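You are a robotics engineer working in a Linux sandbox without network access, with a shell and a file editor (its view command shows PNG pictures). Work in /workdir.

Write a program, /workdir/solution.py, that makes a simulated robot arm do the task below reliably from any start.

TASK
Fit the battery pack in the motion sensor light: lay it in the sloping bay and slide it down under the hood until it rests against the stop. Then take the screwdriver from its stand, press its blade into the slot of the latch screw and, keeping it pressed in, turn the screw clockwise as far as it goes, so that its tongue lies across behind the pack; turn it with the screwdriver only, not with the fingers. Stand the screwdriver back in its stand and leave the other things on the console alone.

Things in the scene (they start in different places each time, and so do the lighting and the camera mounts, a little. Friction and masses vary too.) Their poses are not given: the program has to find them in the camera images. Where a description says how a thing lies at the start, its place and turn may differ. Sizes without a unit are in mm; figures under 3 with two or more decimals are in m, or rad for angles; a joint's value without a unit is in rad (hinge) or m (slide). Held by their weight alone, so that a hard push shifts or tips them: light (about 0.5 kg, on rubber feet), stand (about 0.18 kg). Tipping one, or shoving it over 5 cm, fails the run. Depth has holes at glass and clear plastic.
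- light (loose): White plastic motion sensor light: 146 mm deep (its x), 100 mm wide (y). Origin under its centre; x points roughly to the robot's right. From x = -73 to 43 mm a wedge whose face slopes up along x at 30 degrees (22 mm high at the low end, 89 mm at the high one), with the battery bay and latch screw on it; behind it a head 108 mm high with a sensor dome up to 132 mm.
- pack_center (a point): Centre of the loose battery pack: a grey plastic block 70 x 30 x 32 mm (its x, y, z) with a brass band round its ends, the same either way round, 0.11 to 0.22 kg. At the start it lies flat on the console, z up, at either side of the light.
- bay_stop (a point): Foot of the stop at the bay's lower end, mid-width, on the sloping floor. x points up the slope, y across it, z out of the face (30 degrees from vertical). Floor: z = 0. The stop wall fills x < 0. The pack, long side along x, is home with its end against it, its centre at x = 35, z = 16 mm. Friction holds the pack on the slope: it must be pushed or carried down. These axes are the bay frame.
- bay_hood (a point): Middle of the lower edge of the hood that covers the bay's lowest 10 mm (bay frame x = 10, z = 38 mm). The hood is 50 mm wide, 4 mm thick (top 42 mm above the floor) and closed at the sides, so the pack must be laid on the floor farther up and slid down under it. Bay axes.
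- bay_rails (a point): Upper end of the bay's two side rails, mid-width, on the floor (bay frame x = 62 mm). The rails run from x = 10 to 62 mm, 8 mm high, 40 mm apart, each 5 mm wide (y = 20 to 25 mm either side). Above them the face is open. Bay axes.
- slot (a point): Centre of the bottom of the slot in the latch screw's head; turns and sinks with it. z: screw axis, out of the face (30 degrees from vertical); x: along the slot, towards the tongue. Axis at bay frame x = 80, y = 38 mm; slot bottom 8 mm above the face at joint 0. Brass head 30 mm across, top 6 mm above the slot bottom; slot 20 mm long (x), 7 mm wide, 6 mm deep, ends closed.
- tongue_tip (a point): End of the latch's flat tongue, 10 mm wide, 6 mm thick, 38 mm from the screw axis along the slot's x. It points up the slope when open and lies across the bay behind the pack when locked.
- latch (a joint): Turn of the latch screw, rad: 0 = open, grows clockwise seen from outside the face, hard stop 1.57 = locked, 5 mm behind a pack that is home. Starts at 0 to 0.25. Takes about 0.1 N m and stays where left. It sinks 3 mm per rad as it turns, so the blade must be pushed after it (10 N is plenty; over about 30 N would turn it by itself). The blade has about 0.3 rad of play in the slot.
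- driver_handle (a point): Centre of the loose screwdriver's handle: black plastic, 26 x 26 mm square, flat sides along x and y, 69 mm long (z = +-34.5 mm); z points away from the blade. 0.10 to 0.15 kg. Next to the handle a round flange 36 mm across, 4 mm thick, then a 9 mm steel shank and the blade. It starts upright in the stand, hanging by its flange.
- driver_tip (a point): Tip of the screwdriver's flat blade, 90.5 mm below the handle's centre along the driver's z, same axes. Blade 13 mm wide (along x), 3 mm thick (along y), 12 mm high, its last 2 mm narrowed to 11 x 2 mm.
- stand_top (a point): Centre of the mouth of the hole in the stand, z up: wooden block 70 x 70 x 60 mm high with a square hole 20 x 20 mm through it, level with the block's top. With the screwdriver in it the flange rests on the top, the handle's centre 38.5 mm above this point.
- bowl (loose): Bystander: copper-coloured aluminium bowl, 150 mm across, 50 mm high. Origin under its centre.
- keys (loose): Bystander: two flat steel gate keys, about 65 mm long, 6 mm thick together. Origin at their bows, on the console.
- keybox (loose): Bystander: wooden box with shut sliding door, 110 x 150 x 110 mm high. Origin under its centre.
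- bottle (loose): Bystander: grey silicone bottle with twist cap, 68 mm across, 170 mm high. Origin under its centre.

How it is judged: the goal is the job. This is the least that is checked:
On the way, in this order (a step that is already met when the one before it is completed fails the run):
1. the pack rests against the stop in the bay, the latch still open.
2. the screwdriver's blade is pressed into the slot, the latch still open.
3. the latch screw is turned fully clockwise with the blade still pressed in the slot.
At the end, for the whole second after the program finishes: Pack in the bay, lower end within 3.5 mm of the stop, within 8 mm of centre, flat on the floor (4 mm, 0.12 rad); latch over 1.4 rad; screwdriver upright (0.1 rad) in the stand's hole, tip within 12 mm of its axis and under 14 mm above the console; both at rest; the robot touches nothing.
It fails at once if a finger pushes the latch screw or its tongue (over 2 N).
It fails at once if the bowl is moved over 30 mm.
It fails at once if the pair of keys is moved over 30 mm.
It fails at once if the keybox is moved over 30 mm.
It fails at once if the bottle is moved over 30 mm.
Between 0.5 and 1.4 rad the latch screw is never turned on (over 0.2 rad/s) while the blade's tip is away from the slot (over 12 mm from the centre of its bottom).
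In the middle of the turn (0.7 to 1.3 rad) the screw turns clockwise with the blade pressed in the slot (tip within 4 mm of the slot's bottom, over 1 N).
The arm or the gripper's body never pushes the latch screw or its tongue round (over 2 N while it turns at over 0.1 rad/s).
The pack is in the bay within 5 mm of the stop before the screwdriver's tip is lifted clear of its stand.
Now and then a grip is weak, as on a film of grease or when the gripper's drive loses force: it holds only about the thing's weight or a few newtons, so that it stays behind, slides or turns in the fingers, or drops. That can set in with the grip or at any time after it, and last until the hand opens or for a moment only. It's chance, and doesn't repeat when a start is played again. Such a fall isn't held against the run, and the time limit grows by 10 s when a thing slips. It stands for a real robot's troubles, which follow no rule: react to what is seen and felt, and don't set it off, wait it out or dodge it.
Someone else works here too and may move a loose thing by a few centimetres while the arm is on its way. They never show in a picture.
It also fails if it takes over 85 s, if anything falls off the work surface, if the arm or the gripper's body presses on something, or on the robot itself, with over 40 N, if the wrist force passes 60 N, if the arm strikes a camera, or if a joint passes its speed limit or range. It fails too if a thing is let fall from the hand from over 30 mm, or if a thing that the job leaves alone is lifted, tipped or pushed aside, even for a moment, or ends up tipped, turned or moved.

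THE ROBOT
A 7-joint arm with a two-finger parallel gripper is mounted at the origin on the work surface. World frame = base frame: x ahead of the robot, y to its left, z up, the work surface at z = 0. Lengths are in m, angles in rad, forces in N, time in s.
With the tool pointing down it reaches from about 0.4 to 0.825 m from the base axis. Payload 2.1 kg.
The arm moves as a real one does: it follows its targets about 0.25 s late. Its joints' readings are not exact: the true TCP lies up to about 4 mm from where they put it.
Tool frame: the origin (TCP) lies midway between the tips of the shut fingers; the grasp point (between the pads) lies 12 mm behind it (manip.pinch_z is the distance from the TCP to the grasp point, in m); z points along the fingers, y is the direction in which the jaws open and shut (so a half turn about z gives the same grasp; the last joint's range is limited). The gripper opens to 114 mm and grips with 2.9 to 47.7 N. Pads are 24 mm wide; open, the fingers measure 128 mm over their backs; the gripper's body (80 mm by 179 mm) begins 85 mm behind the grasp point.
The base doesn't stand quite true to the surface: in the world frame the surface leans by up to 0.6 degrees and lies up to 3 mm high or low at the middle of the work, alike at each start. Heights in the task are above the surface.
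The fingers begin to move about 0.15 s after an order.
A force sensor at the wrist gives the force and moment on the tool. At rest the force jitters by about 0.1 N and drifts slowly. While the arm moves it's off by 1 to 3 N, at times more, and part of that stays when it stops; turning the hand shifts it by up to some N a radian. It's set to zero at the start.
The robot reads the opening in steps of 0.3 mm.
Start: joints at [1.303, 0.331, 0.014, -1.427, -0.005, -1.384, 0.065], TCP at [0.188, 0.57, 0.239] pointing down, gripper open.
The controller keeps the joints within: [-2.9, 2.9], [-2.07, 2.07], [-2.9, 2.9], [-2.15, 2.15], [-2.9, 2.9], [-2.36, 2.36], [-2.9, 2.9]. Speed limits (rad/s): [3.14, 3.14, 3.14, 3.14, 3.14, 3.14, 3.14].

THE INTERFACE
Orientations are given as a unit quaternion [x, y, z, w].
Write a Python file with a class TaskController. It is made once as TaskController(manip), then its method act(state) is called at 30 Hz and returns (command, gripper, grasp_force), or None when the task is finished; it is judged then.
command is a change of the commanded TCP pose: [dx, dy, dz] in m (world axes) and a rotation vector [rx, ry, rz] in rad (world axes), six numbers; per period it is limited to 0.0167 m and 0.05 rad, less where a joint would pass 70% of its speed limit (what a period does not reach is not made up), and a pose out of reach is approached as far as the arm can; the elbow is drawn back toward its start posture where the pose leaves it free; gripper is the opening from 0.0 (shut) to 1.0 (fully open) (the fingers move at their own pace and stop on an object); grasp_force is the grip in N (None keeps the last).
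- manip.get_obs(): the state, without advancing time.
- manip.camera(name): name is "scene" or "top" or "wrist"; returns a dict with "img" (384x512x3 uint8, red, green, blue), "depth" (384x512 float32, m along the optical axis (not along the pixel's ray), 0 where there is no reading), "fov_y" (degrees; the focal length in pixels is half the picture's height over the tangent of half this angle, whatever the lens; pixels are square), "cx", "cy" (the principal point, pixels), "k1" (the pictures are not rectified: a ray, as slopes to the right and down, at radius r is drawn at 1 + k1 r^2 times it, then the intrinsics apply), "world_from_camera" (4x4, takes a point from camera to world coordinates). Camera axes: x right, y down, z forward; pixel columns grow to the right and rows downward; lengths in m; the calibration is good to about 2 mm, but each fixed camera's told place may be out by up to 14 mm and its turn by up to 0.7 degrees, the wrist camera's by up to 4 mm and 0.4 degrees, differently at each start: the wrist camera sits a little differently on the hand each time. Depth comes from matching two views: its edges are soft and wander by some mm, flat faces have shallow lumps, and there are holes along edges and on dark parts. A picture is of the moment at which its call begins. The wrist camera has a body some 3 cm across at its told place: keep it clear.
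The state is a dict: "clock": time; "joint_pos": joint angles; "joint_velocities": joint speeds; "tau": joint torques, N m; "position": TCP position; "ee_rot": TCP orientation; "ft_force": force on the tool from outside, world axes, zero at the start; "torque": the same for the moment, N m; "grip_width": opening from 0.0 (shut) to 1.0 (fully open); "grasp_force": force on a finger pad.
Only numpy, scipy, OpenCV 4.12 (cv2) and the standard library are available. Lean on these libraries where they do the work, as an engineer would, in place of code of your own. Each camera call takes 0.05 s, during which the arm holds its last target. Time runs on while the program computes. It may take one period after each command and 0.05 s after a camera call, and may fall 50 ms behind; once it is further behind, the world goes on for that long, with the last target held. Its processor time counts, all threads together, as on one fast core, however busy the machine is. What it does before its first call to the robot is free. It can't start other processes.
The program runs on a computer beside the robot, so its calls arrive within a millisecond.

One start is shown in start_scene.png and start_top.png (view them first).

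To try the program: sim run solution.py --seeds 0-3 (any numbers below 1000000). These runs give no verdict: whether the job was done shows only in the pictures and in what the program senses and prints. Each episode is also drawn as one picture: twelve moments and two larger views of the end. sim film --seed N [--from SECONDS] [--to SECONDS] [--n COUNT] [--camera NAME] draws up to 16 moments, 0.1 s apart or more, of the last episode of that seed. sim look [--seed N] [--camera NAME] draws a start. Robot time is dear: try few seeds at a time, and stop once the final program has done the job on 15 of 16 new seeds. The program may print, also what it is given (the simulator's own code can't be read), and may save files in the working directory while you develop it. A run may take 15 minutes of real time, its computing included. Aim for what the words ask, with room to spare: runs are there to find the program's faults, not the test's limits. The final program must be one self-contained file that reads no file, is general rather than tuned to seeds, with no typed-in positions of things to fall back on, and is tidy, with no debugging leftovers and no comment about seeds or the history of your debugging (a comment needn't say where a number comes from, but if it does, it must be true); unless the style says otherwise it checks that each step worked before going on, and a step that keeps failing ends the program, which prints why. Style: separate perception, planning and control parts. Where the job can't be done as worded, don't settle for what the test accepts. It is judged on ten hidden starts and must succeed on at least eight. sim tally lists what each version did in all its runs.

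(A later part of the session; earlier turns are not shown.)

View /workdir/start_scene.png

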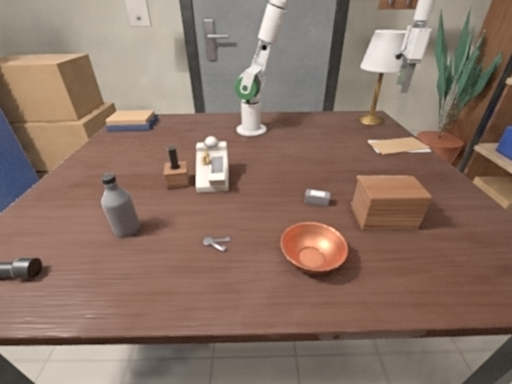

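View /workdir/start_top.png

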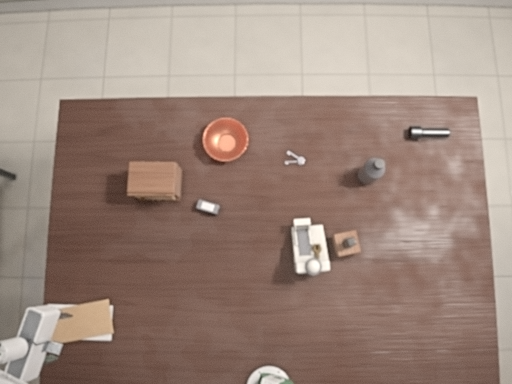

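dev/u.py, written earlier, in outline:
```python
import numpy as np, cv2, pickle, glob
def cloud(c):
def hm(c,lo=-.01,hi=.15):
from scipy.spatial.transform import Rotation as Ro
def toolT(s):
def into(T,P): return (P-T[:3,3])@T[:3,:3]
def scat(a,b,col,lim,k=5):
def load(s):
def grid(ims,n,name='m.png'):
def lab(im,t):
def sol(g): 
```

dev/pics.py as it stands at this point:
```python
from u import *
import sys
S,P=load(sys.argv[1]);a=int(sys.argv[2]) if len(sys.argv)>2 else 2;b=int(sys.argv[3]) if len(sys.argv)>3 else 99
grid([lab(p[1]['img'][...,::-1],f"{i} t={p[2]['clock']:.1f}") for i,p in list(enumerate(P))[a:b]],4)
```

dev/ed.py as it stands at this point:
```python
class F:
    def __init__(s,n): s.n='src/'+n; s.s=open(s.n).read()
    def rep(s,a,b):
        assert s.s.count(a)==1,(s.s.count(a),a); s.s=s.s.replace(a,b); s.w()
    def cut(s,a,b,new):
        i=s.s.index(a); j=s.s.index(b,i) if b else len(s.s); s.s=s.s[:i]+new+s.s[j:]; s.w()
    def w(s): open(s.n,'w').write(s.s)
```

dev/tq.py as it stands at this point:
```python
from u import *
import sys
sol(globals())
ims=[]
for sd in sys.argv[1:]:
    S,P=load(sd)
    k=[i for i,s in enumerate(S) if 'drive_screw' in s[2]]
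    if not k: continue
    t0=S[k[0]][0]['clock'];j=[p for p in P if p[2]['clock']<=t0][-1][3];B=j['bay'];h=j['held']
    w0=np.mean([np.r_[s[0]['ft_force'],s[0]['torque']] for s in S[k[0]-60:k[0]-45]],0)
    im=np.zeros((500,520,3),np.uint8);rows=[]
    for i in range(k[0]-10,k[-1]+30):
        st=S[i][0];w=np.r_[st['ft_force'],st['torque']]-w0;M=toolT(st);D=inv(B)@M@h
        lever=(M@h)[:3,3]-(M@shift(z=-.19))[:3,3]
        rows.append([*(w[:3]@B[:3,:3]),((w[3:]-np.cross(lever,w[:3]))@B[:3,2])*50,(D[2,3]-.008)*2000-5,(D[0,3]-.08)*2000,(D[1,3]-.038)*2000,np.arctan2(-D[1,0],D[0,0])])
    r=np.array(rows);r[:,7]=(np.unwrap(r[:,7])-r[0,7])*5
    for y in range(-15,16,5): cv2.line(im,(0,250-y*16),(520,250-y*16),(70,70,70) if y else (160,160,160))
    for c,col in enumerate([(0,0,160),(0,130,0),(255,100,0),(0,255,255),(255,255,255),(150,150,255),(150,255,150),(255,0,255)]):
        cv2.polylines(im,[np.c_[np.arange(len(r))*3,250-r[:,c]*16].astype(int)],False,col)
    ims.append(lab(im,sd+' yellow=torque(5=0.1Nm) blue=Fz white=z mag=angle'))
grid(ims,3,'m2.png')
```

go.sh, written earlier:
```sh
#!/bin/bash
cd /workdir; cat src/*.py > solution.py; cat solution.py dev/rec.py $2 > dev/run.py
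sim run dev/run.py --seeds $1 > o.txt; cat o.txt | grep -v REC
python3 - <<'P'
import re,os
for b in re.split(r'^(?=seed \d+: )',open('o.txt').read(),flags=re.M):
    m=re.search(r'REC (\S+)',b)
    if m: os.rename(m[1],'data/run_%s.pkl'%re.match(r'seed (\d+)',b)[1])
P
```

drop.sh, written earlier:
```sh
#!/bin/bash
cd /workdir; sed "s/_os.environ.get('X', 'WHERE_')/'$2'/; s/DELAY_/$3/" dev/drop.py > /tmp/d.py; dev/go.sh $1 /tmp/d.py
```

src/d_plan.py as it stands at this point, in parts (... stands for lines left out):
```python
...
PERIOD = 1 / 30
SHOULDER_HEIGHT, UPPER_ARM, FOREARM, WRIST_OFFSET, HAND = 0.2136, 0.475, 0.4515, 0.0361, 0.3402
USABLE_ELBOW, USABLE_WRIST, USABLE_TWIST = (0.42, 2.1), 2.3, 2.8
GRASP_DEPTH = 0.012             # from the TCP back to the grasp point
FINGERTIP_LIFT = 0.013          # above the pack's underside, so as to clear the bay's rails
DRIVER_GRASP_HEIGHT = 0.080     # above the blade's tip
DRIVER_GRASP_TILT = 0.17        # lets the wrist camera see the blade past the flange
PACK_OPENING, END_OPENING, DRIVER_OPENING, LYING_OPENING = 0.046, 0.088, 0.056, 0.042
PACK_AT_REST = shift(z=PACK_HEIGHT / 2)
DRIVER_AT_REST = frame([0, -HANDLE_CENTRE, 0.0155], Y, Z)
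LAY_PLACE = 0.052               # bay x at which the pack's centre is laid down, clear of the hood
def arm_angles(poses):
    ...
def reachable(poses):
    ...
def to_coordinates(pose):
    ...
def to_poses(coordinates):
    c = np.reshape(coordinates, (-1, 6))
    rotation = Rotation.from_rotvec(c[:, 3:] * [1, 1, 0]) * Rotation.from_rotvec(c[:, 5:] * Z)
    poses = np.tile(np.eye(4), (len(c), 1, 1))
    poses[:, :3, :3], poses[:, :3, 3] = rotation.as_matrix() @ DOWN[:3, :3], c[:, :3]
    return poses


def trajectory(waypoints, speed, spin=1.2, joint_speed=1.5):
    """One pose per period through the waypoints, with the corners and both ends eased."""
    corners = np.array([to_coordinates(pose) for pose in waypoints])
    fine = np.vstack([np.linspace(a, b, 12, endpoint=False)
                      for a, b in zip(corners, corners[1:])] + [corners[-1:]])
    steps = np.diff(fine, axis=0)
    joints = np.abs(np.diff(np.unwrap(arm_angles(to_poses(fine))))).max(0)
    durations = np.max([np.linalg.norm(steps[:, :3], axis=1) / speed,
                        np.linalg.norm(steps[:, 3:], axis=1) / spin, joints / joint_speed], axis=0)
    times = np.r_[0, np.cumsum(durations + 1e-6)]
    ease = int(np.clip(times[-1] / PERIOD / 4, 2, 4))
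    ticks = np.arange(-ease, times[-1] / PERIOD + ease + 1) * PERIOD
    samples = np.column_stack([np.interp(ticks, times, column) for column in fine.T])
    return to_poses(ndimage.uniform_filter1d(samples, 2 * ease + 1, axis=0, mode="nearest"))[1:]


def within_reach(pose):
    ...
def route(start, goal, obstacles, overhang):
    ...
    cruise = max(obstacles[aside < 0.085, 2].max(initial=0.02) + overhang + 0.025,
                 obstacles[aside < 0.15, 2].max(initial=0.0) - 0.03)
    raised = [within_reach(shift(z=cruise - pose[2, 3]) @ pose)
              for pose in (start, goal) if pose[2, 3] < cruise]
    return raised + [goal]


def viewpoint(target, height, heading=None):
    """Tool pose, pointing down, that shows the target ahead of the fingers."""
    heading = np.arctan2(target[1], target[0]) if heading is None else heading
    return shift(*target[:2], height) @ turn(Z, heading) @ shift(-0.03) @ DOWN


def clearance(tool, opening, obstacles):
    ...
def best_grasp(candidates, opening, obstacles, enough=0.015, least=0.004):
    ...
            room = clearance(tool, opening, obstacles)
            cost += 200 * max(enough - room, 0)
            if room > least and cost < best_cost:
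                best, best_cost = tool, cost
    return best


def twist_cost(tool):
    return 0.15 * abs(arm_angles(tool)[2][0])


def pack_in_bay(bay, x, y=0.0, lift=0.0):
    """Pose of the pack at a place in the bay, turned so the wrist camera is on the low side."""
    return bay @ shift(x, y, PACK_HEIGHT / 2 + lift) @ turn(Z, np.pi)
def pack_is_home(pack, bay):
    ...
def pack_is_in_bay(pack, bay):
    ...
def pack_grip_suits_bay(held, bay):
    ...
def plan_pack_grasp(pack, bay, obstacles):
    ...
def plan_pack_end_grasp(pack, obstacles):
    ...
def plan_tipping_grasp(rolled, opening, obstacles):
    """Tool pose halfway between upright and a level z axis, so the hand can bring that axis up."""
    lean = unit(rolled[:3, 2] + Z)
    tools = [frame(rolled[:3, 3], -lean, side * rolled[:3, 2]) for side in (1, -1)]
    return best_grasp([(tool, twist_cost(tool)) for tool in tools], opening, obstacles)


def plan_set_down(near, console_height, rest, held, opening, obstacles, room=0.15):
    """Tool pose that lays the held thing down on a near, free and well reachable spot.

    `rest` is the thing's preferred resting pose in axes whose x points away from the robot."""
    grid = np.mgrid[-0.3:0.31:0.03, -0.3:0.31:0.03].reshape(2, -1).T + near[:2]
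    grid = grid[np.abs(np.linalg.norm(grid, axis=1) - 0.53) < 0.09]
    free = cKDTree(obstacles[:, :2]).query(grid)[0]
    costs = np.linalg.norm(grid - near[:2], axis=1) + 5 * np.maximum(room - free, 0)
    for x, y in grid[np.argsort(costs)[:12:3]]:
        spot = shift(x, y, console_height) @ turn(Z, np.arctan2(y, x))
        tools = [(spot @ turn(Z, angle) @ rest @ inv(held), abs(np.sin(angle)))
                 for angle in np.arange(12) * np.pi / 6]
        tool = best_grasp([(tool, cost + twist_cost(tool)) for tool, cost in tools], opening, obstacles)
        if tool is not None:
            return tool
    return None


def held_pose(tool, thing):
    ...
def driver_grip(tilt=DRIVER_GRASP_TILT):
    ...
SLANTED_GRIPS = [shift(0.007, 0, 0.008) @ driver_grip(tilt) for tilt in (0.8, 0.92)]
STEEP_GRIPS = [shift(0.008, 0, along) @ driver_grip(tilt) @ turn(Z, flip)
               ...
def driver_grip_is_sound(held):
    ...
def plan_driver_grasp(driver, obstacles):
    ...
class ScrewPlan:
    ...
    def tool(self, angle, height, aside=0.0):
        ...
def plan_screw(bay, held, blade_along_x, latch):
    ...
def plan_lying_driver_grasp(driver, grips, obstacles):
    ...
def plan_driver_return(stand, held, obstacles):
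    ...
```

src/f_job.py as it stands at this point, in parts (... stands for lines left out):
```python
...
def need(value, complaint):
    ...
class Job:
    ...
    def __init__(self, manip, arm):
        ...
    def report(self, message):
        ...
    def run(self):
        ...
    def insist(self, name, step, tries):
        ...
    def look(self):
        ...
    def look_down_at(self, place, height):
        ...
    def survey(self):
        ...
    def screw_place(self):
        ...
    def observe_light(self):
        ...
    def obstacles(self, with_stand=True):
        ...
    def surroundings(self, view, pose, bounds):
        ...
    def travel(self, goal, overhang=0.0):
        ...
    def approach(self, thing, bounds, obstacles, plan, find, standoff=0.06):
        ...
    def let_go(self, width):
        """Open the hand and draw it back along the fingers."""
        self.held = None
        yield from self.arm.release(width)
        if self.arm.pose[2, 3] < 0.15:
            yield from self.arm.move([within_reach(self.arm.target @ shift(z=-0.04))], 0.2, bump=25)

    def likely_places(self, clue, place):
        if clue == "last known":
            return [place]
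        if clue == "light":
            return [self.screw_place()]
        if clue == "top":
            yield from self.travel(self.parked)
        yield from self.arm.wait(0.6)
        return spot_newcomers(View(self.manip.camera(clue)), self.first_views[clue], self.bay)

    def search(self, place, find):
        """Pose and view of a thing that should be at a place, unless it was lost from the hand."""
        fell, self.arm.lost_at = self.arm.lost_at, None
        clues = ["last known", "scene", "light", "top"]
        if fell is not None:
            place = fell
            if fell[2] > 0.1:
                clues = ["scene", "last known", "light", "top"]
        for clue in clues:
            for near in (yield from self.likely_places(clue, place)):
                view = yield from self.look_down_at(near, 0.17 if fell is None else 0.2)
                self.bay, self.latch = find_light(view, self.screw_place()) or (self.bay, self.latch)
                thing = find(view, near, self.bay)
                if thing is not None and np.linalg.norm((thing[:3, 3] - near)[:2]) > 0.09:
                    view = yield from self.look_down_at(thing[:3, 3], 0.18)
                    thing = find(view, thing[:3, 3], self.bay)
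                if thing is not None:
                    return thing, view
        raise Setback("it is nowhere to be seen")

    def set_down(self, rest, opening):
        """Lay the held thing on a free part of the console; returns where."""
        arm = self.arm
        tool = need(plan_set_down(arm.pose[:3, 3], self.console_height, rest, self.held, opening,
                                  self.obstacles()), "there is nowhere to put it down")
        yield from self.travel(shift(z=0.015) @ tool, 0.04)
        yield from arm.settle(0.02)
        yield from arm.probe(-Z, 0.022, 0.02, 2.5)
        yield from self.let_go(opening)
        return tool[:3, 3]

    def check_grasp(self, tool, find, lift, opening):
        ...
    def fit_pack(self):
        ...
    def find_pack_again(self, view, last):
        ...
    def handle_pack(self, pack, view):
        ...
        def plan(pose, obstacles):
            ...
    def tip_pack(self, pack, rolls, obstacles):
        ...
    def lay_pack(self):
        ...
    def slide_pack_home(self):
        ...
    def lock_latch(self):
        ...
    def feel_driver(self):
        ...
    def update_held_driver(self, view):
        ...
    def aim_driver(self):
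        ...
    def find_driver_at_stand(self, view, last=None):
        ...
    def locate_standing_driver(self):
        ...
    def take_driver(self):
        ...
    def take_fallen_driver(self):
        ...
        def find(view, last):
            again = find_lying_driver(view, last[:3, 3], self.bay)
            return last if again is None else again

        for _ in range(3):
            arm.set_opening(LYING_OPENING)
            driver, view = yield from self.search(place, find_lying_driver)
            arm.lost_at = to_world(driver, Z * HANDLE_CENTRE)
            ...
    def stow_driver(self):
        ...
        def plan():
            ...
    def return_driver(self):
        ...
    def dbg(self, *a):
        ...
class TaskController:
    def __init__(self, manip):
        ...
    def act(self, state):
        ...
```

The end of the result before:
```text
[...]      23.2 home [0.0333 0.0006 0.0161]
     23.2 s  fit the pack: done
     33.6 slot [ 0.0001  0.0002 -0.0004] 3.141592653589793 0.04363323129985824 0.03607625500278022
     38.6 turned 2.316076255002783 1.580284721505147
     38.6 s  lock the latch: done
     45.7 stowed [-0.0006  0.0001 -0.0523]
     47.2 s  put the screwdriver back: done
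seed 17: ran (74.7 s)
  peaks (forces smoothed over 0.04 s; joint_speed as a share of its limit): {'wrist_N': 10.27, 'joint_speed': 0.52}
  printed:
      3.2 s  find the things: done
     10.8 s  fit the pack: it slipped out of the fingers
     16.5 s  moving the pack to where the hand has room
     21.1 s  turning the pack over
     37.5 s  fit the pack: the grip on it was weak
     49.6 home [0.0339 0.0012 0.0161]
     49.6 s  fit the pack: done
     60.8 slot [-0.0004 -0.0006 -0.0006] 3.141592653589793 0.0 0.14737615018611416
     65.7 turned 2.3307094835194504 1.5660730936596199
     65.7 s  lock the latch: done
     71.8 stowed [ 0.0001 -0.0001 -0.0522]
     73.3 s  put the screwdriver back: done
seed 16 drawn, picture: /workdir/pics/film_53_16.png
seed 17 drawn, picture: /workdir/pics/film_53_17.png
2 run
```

```bash
cd /workdir; cat > dev/tl.py <<'E'
from u import *
import sys,itertools
S,P=load(sys.argv[1]);a=float(sys.argv[2]);b=float(sys.argv[3])
key=lambda s:tuple(n for n in s[2][2:] if n not in('step','wait','settle','run','insist'))
for k,g in itertools.groupby([s for s in S if a<=s[0]['clock']<=b],key):
    g=list(g);d=g[-1][0]['clock']-g[0][0]['clock']+.033
    print(f"{g[0][0]['clock']:.1f} {d:.1f} j7={g[-1][0]['joint_pos'][6]:.1f} z={g[-1][0]['position'][2]:.2f}",'/'.join(k[1:]))
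E
python3 dev/tl.py 13 25 79; python3 dev/tl.py 12 0 45;  python3 dev/pics.py 17 5 21
```

View /workdir/m.png

```text
25.0 0.5 j7=-1.5 z=0.24 aim_driver/travel/move
25.5 0.6 j7=-1.4 z=0.24 take_driver/locate_standing_driver/let_go/release
26.1 0.6 j7=-1.4 z=0.23 take_driver/locate_standing_driver/take_fallen_driver/search/likely_places
26.7 1.6 j7=-0.2 z=0.20 take_driver/locate_standing_driver/take_fallen_driver/search/look_down_at/travel/move
28.3 0.3 j7=-0.0 z=0.20 take_driver/locate_standing_driver/take_fallen_driver/search/look_down_at/look
28.6 0.4 j7=-0.0 z=0.20 take_driver/locate_standing_driver/take_fallen_driver/search/look_down_at/travel/move
29.0 0.5 j7=0.0 z=0.20 take_driver/locate_standing_driver/take_fallen_driver/search/look_down_at/look
29.5 0.3 j7=0.0 z=0.20 take_driver/locate_standing_driver/take_fallen_driver/search/look_down_at/travel/move
29.9 0.4 j7=0.0 z=0.20 take_driver/locate_standing_driver/take_fallen_driver/search/look_down_at/look
30.3 0.4 j7=0.0 z=0.19 take_driver/locate_standing_driver/take_fallen_driver/search/look_down_at/travel/move
30.7 0.5 j7=0.0 z=0.18 take_driver/locate_standing_driver/take_fallen_driver/search/look_down_at/look
31.2 1.9 j7=0.2 z=0.23 take_driver/locate_standing_driver/take_fallen_driver/search/likely_places/travel/move
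33.2 0.6 j7=0.1 z=0.24 take_driver/locate_standing_driver/take_fallen_driver/search/likely_places
33.8 1.9 j7=0.1 z=0.20 take_driver/locate_standing_driver/take_fallen_driver/search/look_down_at/travel/move
35.7 0.4 j7=0.1 z=0.20 take_driver/locate_standing_driver/take_fallen_driver/search/look_down_at/look
36.1 2.5 j7=2.5 z=0.11 take_driver/locate_standing_driver/take_fallen_driver/approach/move
38.7 0.5 j7=2.6 z=0.07 take_driver/locate_standing_driver/take_fallen_driver/approach/look
39.2 0.8 j7=2.6 z=0.03 take_driver/locate_standing_driver/take_fallen_driver/approach/move
40.0 0.3 j7=2.6 z=0.01 take_driver/locate_standing_driver/take_fallen_driver/approach
40.3 0.4 j7=2.6 z=0.01 take_driver/locate_standing_driver/take_fallen_driver/grasp
40.7 3.9 j7=-1.9 z=0.07 take_driver/locate_standing_driver/take_fallen_driver/set_down/travel/move
44.6 0.4 j7=-1.9 z=0.03 take_driver/locate_standing_driver/take_fallen_driver/set_down
45.1 0.9 j7=-2.0 z=0.02 take_driver/locate_standing_driver/take_fallen_driver/set_down/probe
46.0 0.3 j7=-2.0 z=0.02 take_driver/locate_standing_driver/take_fallen_driver/set_down/let_go/release
46.3 0.4 j7=-2.0 z=0.03 take_driver/locate_standing_driver/take_fallen_driver/set_down/let_go/move
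46.7 1.6 j7=-0.1 z=0.16 take_driver/locate_standing_driver/take_fallen_driver/search/look_down_at/travel/move
48.3 0.4 j7=0.1 z=0.17 take_driver/locate_standing_driver/take_fallen_driver/search/look_down_at/look
48.7 0.4 j7=0.1 z=0.17 take_driver/locate_standing_driver/take_fallen_driver/search/look_down_at/travel/move
49.2 0.4 j7=0.1 z=0.18 take_driver/locate_standing_driver/take_fallen_driver/search/look_down_at/look
49.6 2.0 j7=2.3 z=0.09 take_driver/locate_standing_driver/take_fallen_driver/approach/move
51.6 0.4 j7=2.4 z=0.06 take_driver/locate_standing_driver/take_fallen_driver/approach/look
52.0 0.6 j7=2.4 z=0.09 take_driver/locate_standing_driver/take_fallen_driver/approach/move
52.7 0.5 j7=2.5 z=0.06 take_driver/locate_standing_driver/take_fallen_driver/approach/look
53.1 0.8 j7=2.5 z=0.03 take_driver/locate_standing_driver/take_fallen_driver/approach/move
53.9 0.3 j7=2.5 z=0.02 take_driver/locate_standing_driver/take_fallen_driver/approach
54.2 0.4 j7=2.5 z=0.02 take_driver/locate_standing_driver/take_fallen_driver/grasp
54.6 3.2 j7=0.3 z=0.23 take_driver/locate_standing_driver/stow_driver/travel/move
57.8 0.4 j7=0.2 z=0.21 take_driver/locate_standing_driver/stow_driver/feel_driver/look
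58.2 0.5 j7=0.2 z=0.24 take_driver/locate_standing_driver/stow_driver/move
58.8 0.4 j7=0.2 z=0.27 take_driver/locate_standing_driver/stow_driver/feel_driver/look
59.2 1.4 j7=0.1 z=0.16 take_driver/locate_standing_driver/stow_driver/move
60.6 0.5 j7=0.1 z=0.15 take_driver/locate_standing_driver/stow_driver/align
61.1 0.2 j7=0.1 z=0.15 take_driver/locate_standing_driver/stow_driver/feel_driver/look
61.3 1.0 j7=0.1 z=0.13 take_driver/locate_standing_driver/stow_driver/probe
62.3 0.7 j7=0.1 z=0.11 take_driver/locate_standing_driver/stow_driver/move
63.0 0.9 j7=0.1 z=0.09 take_driver/locate_standing_driver/stow_driver/probe
63.9 0.4 j7=0.1 z=0.08 take_driver/locate_standing_driver/stow_driver/release
64.3 0.7 j7=0.1 z=0.12 take_driver/locate_standing_driver/stow_driver/move
65.0 0.4 j7=0.1 z=0.15 take_driver/locate_standing_driver/stow_driver/look
65.4 1.1 j7=0.1 z=0.19 take_driver/locate_standing_driver/look_down_at/travel/move
66.5 0.4 j7=0.1 z=0.19 take_driver/locate_standing_driver/look_down_at/look
66.9 1.7 j7=-1.2 z=0.18 take_driver/approach/move
68.7 0.4 j7=-1.2 z=0.15 take_driver/approach/look
69.1 0.9 j7=-1.2 z=0.09 take_driver/approach/move
70.1 0.3 j7=-1.2 z=0.08 take_driver/approach
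70.4 0.5 j7=-1.3 z=0.08 take_driver/grasp
70.9 0.5 j7=-1.3 z=0.09 take_driver/check_grasp/move
71.4 0.3 j7=-1.3 z=0.11 take_driver/check_grasp/look
71.7 0.5 j7=-1.3 z=0.14 take_driver/move
72.2 0.4 j7=-1.3 z=0.17 take_driver/feel_driver/look
72.6 2.9 j7=0.2 z=0.22 aim_driver/travel/move
75.4 0.4 j7=0.2 z=0.19 aim_driver/observe_light/look
75.8 0.8 j7=0.2 z=0.16 move
76.6 0.4 j7=0.2 z=0.15 align
77.0 1.0 j7=0.3 z=0.14 probe
78.0 0.2 j7=0.3 z=0.14 feel_driver/look
78.2 0.8 j7=0.7 z=0.14 drive_screw
0.0 2.1 j7=-0.1 z=0.20 look_down_at/travel/move
2.1 0.4 j7=-0.0 z=0.19 look_down_at/look
2.5 0.7 j7=-0.0 z=0.19 rebase
3.2 1.2 j7=-0.0 z=0.17 search/look_down_at/travel/move
4.3 0.4 j7=-0.0 z=0.17 search/look_down_at/look
4.8 0.4 j7=-0.1 z=0.14 take_pack/approach/move
5.2 0.5 j7=-0.2 z=0.08 take_pack/approach/look
5.7 0.8 j7=-0.2 z=0.04 take_pack/approach/move
6.5 0.3 j7=-0.2 z=0.02 take_pack/approach
6.8 0.4 j7=-0.2 z=0.02 take_pack/grasp
7.2 0.3 j7=-0.2 z=0.02 take_pack/check_grasp/move
7.5 0.4 j7=-0.2 z=0.03 take_pack/check_grasp/look
7.9 2.0 j7=0.5 z=0.16 lay_pack/travel/move
10.0 0.5 j7=0.5 z=0.12 lay_pack/observe_light/look
10.4 1.0 j7=0.5 z=0.09 lay_pack/move
11.4 1.1 j7=0.5 z=0.07 lay_pack/probe
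12.5 0.2 j7=0.5 z=0.07 lay_pack/move
12.7 0.5 j7=0.5 z=0.07 slide_pack_home/move
13.2 0.3 j7=0.5 z=0.06 slide_pack_home
13.5 0.9 j7=0.5 z=0.06 slide_pack_home/probe
14.3 0.3 j7=0.5 z=0.06 slide_pack_home/release
14.6 0.7 j7=0.5 z=0.12 slide_pack_home/move
15.3 0.5 j7=0.5 z=0.15 slide_pack_home/observe_light/look
15.8 1.5 j7=0.1 z=0.19 take_driver/locate_standing_driver/look_down_at/travel/move
17.3 0.4 j7=0.1 z=0.19 take_driver/locate_standing_driver/look_down_at/look
17.7 1.4 j7=-0.8 z=0.19 take_driver/approach/move
19.1 0.4 j7=-0.9 z=0.15 take_driver/approach/look
19.6 0.9 j7=-0.8 z=0.10 take_driver/approach/move
20.5 0.3 j7=-0.8 z=0.08 take_driver/approach
20.8 0.5 j7=-0.8 z=0.08 take_driver/grasp
21.4 0.5 j7=-0.8 z=0.09 take_driver/check_grasp/move
21.8 0.3 j7=-0.8 z=0.11 take_driver/check_grasp/look
22.1 0.5 j7=-0.8 z=0.14 take_driver/move
22.6 0.4 j7=-0.9 z=0.17 take_driver/feel_driver/look
23.0 1.8 j7=-1.0 z=0.22 aim_driver/travel/move
24.9 0.5 j7=-1.0 z=0.18 aim_driver/observe_light/look
25.4 0.9 j7=-1.0 z=0.15 move
26.2 0.4 j7=-0.9 z=0.15 align
26.6 1.1 j7=-0.9 z=0.14 probe
27.7 0.2 j7=-0.9 z=0.14 feel_driver/look
27.9 3.2 j7=1.1 z=0.13 drive_screw
31.1 1.4 j7=0.7 z=0.17 move
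32.5 0.4 j7=0.7 z=0.19 observe_light/look
32.9 1.9 j7=0.1 z=0.22 stow_driver/travel/move
34.9 0.5 j7=0.0 z=0.18 stow_driver/feel_driver/look
35.4 0.7 j7=0.0 z=0.15 stow_driver/move
36.1 1.4 j7=0.0 z=0.14 stow_driver/align
37.5 0.2 j7=0.0 z=0.14 stow_driver/feel_driver/look
37.7 1.0 j7=0.0 z=0.12 stow_driver/probe
38.8 0.7 j7=0.0 z=0.10 stow_driver/move
39.4 0.7 j7=0.0 z=0.08 stow_driver/probe
40.1 0.4 j7=-0.0 z=0.08 stow_driver/release
40.6 0.7 j7=-0.0 z=0.13 stow_driver/move
41.2 0.4 j7=-0.0 z=0.16 stow_driver/look
41.6 0.0 j7=-0.0 z=0.16
```

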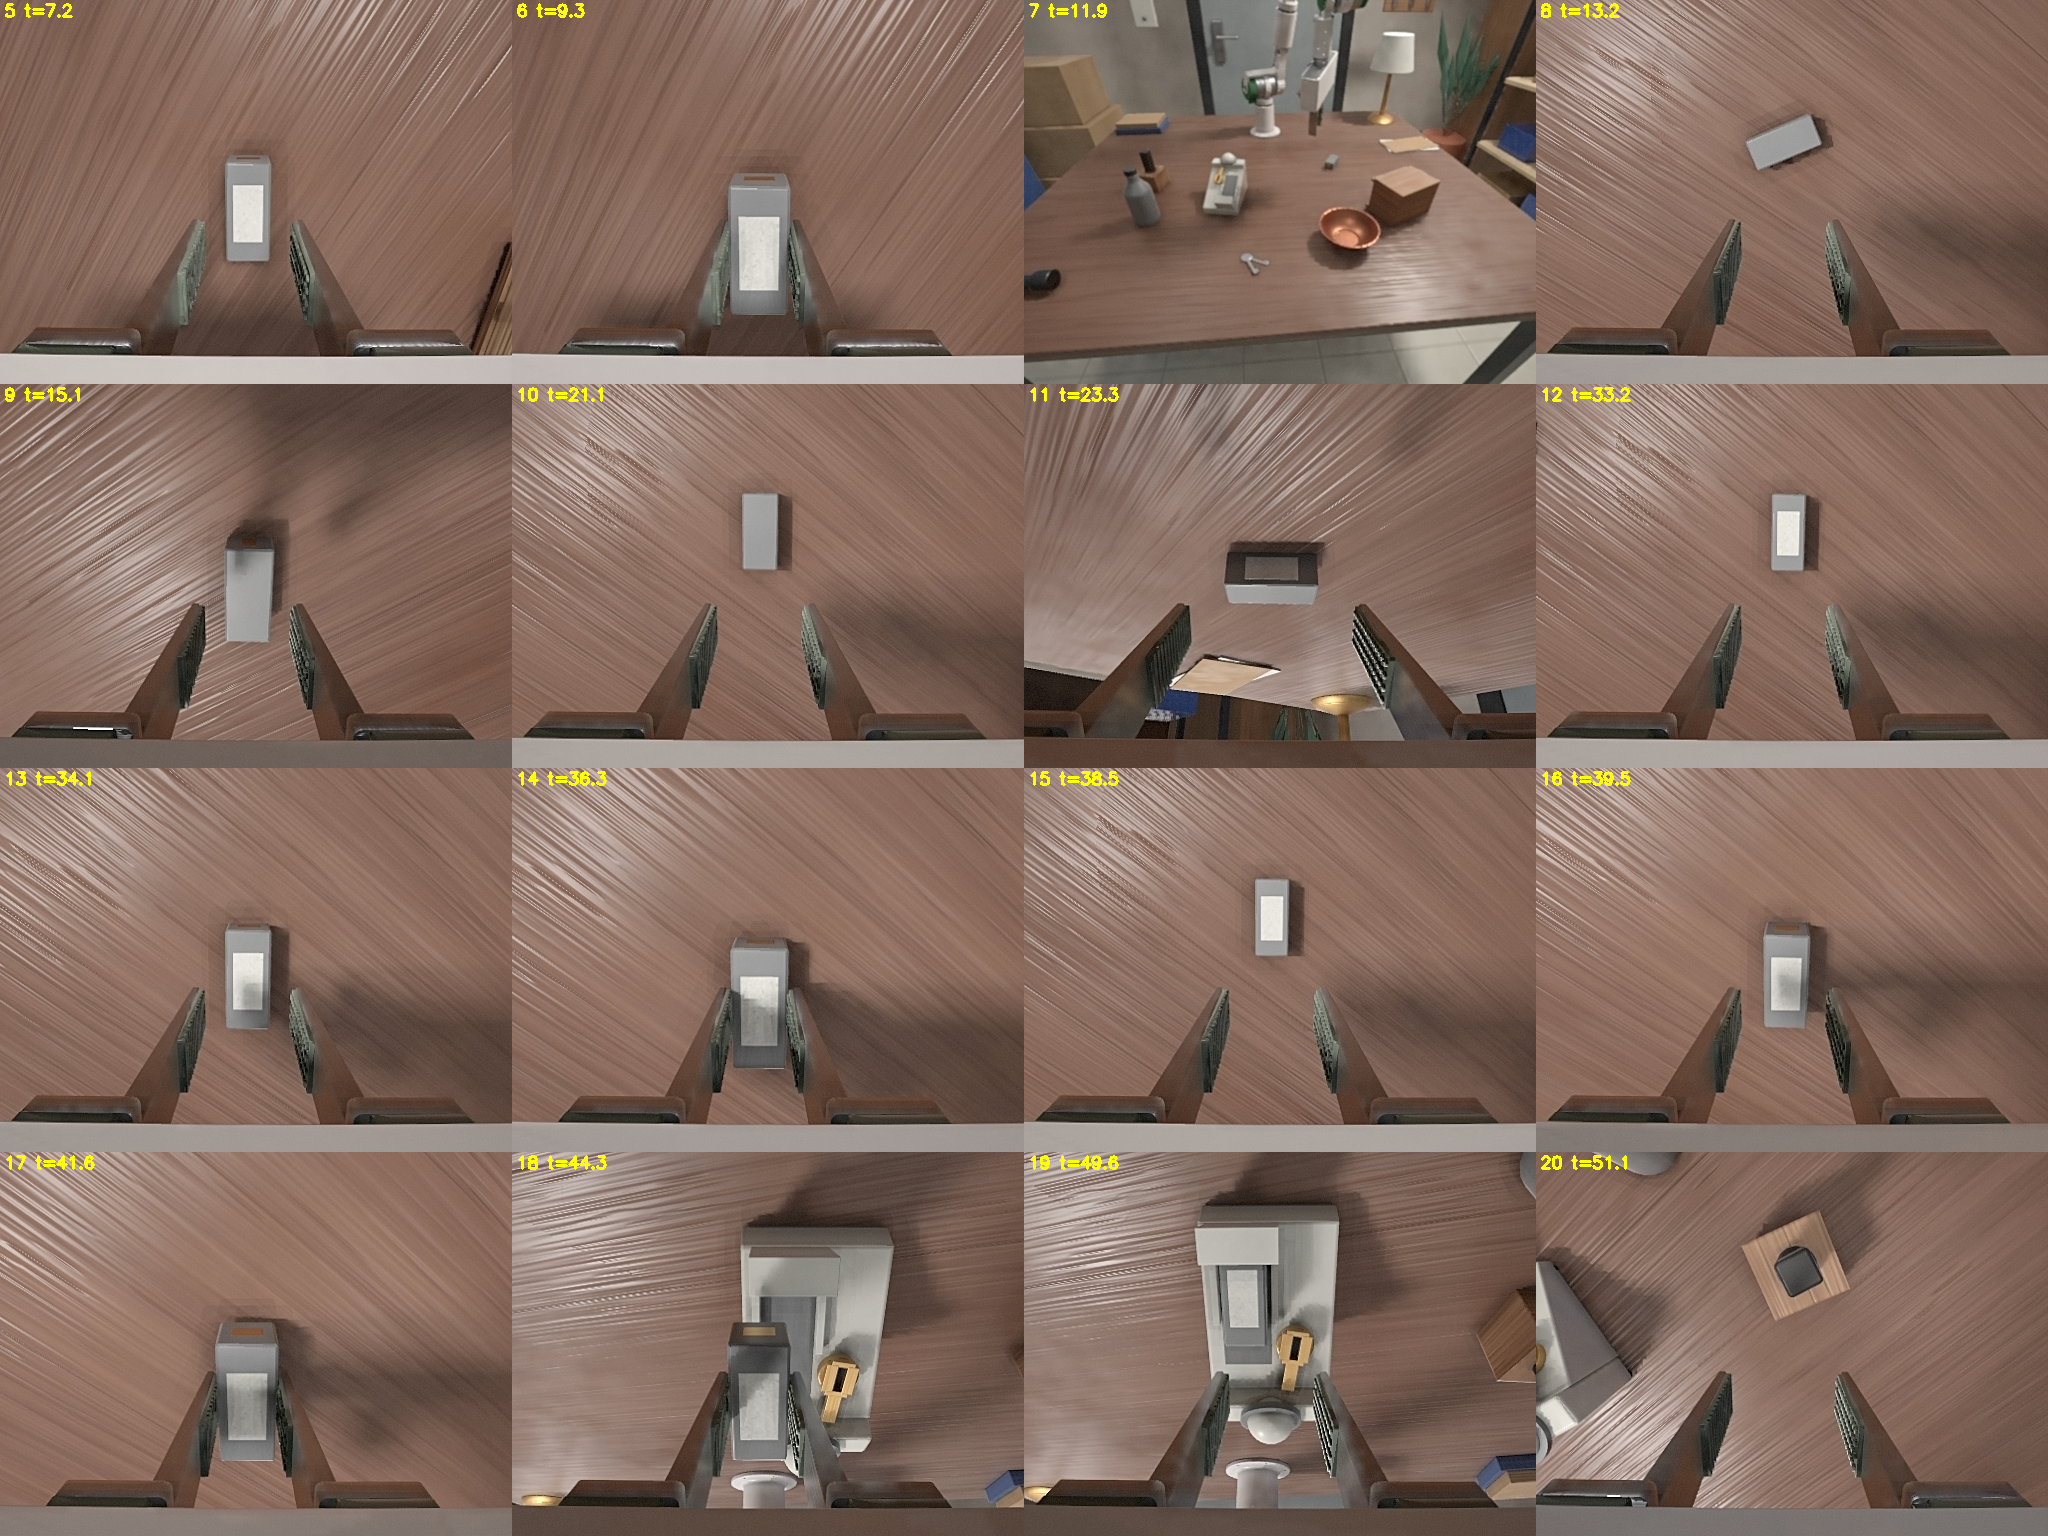

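```bash
cd /workdir; python3 - <<'E'
import sys;sys.path.insert(0,'dev')
from ed import F
f=F('d_plan.py')
f.rep("spin=1.2, joint_speed=1.5","spin=1.35, joint_speed=1.7")
f.rep('''def twist_cost(tool):
    return 0.15 * abs(arm_angles(tool)[2][0])''','''def twist_cost(tool, present=None):
    """Cost of winding the last joint from its middle, or from where it is at the present pose."""
    return 0.15 * abs(arm_angles(tool)[2][0] - (0 if present is None else arm_angles(present)[2][0]))''')
f.rep("def plan_set_down(near, console_height,","def plan_set_down(present, console_height,")
f.rep('''    grid = np.mgrid[-0.3:0.31:0.03, -0.3:0.31:0.03].reshape(2, -1).T + near[:2]''','''    near = present[:2, 3]
    grid = np.mgrid[-0.3:0.31:0.03, -0.3:0.31:0.03].reshape(2, -1).T + near''')
f.rep("grid - near[:2], axis=1)","grid - near, axis=1)")
f.cut("        tools = [(spot @ turn(Z, angle)","        if tool is not None:\n            return tool",'''        tools = [(spot @ turn(Z, angle) @ rest @ inv(held), 2 * abs(np.sin(angle)))
                 for angle in np.arange(12) * np.pi / 6]
        tool = best_grasp([(tool, cost + twist_cost(tool, present)) for tool, cost in tools],
                          opening, obstacles)
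''')
f.rep('''def viewpoint(target, height, heading=None):''','''def viewpoint(target, height):''')
f.rep('''    heading = np.arctan2(target[1], target[0]) if heading is None else heading
''','''    heading = np.arctan2(target[1], target[0])
''')
f.rep("    return shift(*target[:2], height) @ turn(Z, heading) @ shift(-0.03) @ DOWN","    radius = np.clip(np.hypot(*target[:2]) - 0.03, 0.36, 0.78)\n    return turn(Z, heading) @ shift(radius, 0, height) @ DOWN")
f=F('f_job.py')
f.rep("plan_set_down(arm.pose[:3, 3],","plan_set_down(arm.pose,")
f.cut("    def likely_places","    def set_down",'''    def likely_places(self, clue, place):
        if clue == "last known":
            return [place]
        if clue == "light":
            return [self.screw_place()]
        if clue == "top":
            yield from self.travel(self.parked)
            yield from self.arm.settle(0.1)
        return spot_newcomers(View(self.manip.camera(clue)), self.first_views[clue], self.bay)

    def search(self, place, find):
        """Pose and view of a thing that should be at a place, unless it was lost from the hand."""
        fell, self.arm.lost_at = self.arm.lost_at, None
        place, height = place if fell is None else fell, 0.17
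        if fell is not None and fell[2] > 0.1:
            # Look wide, and farther out: the light's face throws what lands on it that way.
            place, height = fell + 0.06 * unit(fell * [1, 1, 0]), 0.25
        for clue in ("last known", "scene", "top", "light"):
            for near in (yield from self.likely_places(clue, place)):
                view = yield from self.look_down_at(near, height)
                self.bay, self.latch = find_light(view, self.screw_place()) or (self.bay, self.latch)
                thing = find(view, near, self.bay)
                if thing is not None and np.linalg.norm((thing[:3, 3] - near)[:2]) > 0.12:
                    view = yield from self.look_down_at(thing[:3, 3], 0.2)
                    thing = find(view, thing[:3, 3], self.bay)
                if thing is not None:
                    return thing, view
            height = 0.2
        raise Setback("it is nowhere to be seen")

''')
f.rep('''            again = find_lying_driver(view, last[:3, 3], self.bay)
            return last if again is None else again''','''            # The view from above was the more exact one; this one only tells if it was moved.
            again = find_lying_driver(view, last[:3, 3], self.bay)
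            return last if again is None or apart(again, last) < 0.015 else again''')
f.rep("arm.lost_at = to_world(driver, Z * HANDLE_CENTRE)","arm.lost_at = to_world(driver, Z * HANDLE_CENTRE)     # where to look, should this fail")
E
cat > /tmp/e.py <<'E'

_ppg = plan_pack_grasp; _first = []
def plan_pack_grasp(pack, bay, obstacles):
    if not _first or _first[0] is False:
        _first[:] = [True]; return None
    return _ppg(pack, bay, obstacles)
E
F='driver \[|check|vote|laid|held|stowed'
dev/drop.sh 18 slide_pack_home 0.0 | grep -v -E "$F";  dev/drop.sh 19-20 lay_pack 2.6 | grep -v -E "$F"; dev/go.sh 7 /tmp/e.py | grep -v -E "$F"; dev/drop.sh 21 aim_driver 2.0 | grep -v -E "$F"
```

```text
seed 18: ran (42.58 s)
  peaks (forces smoothed over 0.04 s; joint_speed as a share of its limit): {'wrist_N': 15.55, 'joint_speed': 0.38}; upsets: ['pack was moved 35 mm at 1.6 s']
  printed:
      3.2 s  find the things: done
     13.9 slid True [0.0475 0.0001 0.0174]
     15.2 home [ 0.0342 -0.0011  0.0157]
     15.2 s  fit the pack: done
     27.5 slot [-0.      0.0003 -0.0007] 0 0.0 0.15550251377265667
     32.4 turned 2.3505025137726596 1.5683960379068012
     32.4 s  lock the latch: done
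     41.2 s  put the screwdriver back: done
seed 18 drawn, picture: /workdir/pics/film_54_18.png
1 run
seed 19: stopped at 105.01 s: out of time (105.01 s, 0.05 s of it while the program computed)
  peaks (forces smoothed over 0.04 s; joint_speed as a share of its limit): {'wrist_N': 9.55, 'joint_speed': 0.45}
  printed:
      3.2 s  find the things: done
     12.1 s  fit the pack: it slipped out of the fingers
     18.4 s  moving the pack to where the hand has room
     27.8 s  moving the pack to where the hand has room
     34.5 s  moving the pack to where the hand has room
     40.7 s  moving the pack to where the hand has room
     41.1 s  fit the pack: it slipped out of the fingers
     45.3 s  moving the pack to where the hand has room
     51.5 s  moving the pack to where the hand has room
     57.7 s  moving the pack to where the hand has room
     63.9 s  moving the pack to where the hand has room
     70.1 s  moving the pack to where the hand has room
     72.9 s  fit the pack: it will not lie so that it can be taken
     76.3 s  moving the pack to where the hand has room
     82.5 s  moving the pack to where the hand has room
     82.9 s  fit the pack: it slipped out of the fingers
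     87.1 s  moving the pack to where the hand has room
     93.3 s  moving the pack to where the hand has room
     99.5 s  moving the pack to where the hand has room
seed 20: stopped at 105.01 s: out of time (105.01 s)
  peaks (forces smoothed over 0.04 s; joint_speed as a share of its limit): {'wrist_N': 10.8, 'joint_speed': 0.47}; upsets: ['pack was moved 26 mm at 1.0 s']
  printed:
      3.2 s  find the things: done
     11.6 s  fit the pack: it slipped out of the fingers
     16.0 s  moving the pack to where the hand has room
     27.1 s  moving the pack to where the hand has room
     33.8 s  moving the pack to where the hand has room
     34.2 s  fit the pack: it slipped out of the fingers
     38.4 s  moving the pack to where the hand has room
     44.6 s  moving the pack to where the hand has room
     50.8 s  moving the pack to where the hand has room
     57.0 s  moving the pack to where the hand has room
     63.2 s  moving the pack to where the hand has room
     66.0 s  fit the pack: it will not lie so that it can be taken
     69.4 s  moving the pack to where the hand has room
     75.6 s  moving the pack to where the hand has room
     81.8 s  moving the pack to where the hand has room
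     88.0 s  moving the pack to where the hand has room
     94.2 s  moving the pack to where the hand has room
     97.0 s  fit the pack: it will not lie so that it can be taken
    100.4 s  moving the pack to where the hand has room
seed 19 drawn, picture: /workdir/pics/film_56_19.png
seed 20 drawn, picture: /workdir/pics/film_56_20.png
2 run
seed 7: ran (75.23 s)
  peaks (forces smoothed over 0.04 s; joint_speed as a share of its limit): {'wrist_N': 8.49, 'joint_speed': 0.55}
  printed:
      3.6 s  find the things: done
      8.0 s  moving the pack to where the hand has room
     18.0 s  fit the pack: the grip on it was weak
     28.1 slid True [0.0351 0.0002 0.0167]
     29.4 home [ 0.0352 -0.      0.0159]
     29.4 s  fit the pack: done
     43.8 slot [ 0.      0.0002 -0.0009] 3.141592653589793 0.04363323129985824 0.19849327383501025
     48.7 turned 2.3568266071683466 0.17069791400674905
     57.3 s  lock the latch: the screw only turned to 0.17 rad
     65.0 s  lock the latch: done
     73.9 s  put the screwdriver back: done
seed 7 drawn, picture: /workdir/pics/film_57_7.png
1 run
seed 21: stopped at 85.00 s: out of time (85.0 s)
  peaks (forces smoothed over 0.04 s; joint_speed as a share of its limit): {'wrist_N': 9.61, 'joint_speed': 0.49}
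  printed:
      3.3 s  find the things: done
     14.0 slid True [ 0.0352 -0.      0.0165]
     15.5 home [0.034  0.0003 0.016 ]
     15.5 s  fit the pack: done
     24.0 s  lock the latch: it slipped out of the fingers
     28.4 s  picking up the screwdriver to re-lay it
     37.0 s  picking up the screwdriver to re-lay it
     45.3 s  picking up the screwdriver to re-lay it
     51.5 s  lock the latch: the screwdriver will not lie so that it can be stood up
     56.4 s  picking up the screwdriver to re-lay it
     64.5 s  picking up the screwdriver to re-lay it
     72.7 s  picking up the screwdriver to re-lay it
     78.9 s  lock the latch: the screwdriver will not lie so that it can be stood up
     83.8 s  picking up the screwdriver to re-lay it
seed 21 drawn, picture: /workdir/pics/film_58_21.png
1 run
```

```bash
cd /workdir; python3 dev/tq.py 7; cat > dev/t6.py <<'E'
from u import *
sol(globals())
S,P=load(7);ims=[]
for i,p in enumerate(P):
    if 40<p[2]['clock']<66:
        v=V(p);r=find_light(v,to_world(p[3]['bay'],np.array([.08,.038,.008])));print(i,p[2]['clock'],r and (r[0][:3,3],r[1]))
        if r: ims.append(lab(v.image[...,::-1],f"{i} {p[2]['clock']:.1f}"))
ims.append(cv2.resize(cv2.imread('m2.png')[:,:520],(512,384)))
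for s,ii in((19,(7,8,9,10,11)),(20,(7,8,9,10)),(21,(12,14,15))):
    P=load(s)[1];ims+=[lab(P[i][1]['img'][...,::-1],f"{s}:{i} {P[i][2]['clock']:.1f}") for i in ii]
grid(ims,4)
E
python3 dev/t6.py
```

View /workdir/m.png

```text
19 43.8167 None
20 48.7333 (array([ 0.6809, -0.1179,  0.033 ]), np.float64(0.17069791400674905))
21 52.05 None
22 53.5 None
23 57.3167 None
24 58.1667 None
25 59.1167 None
26 61.6667 None
27 62.55 None
28 65.0 (array([ 0.6858, -0.1043,  0.0318]), np.float64(1.5744484761877673))
```

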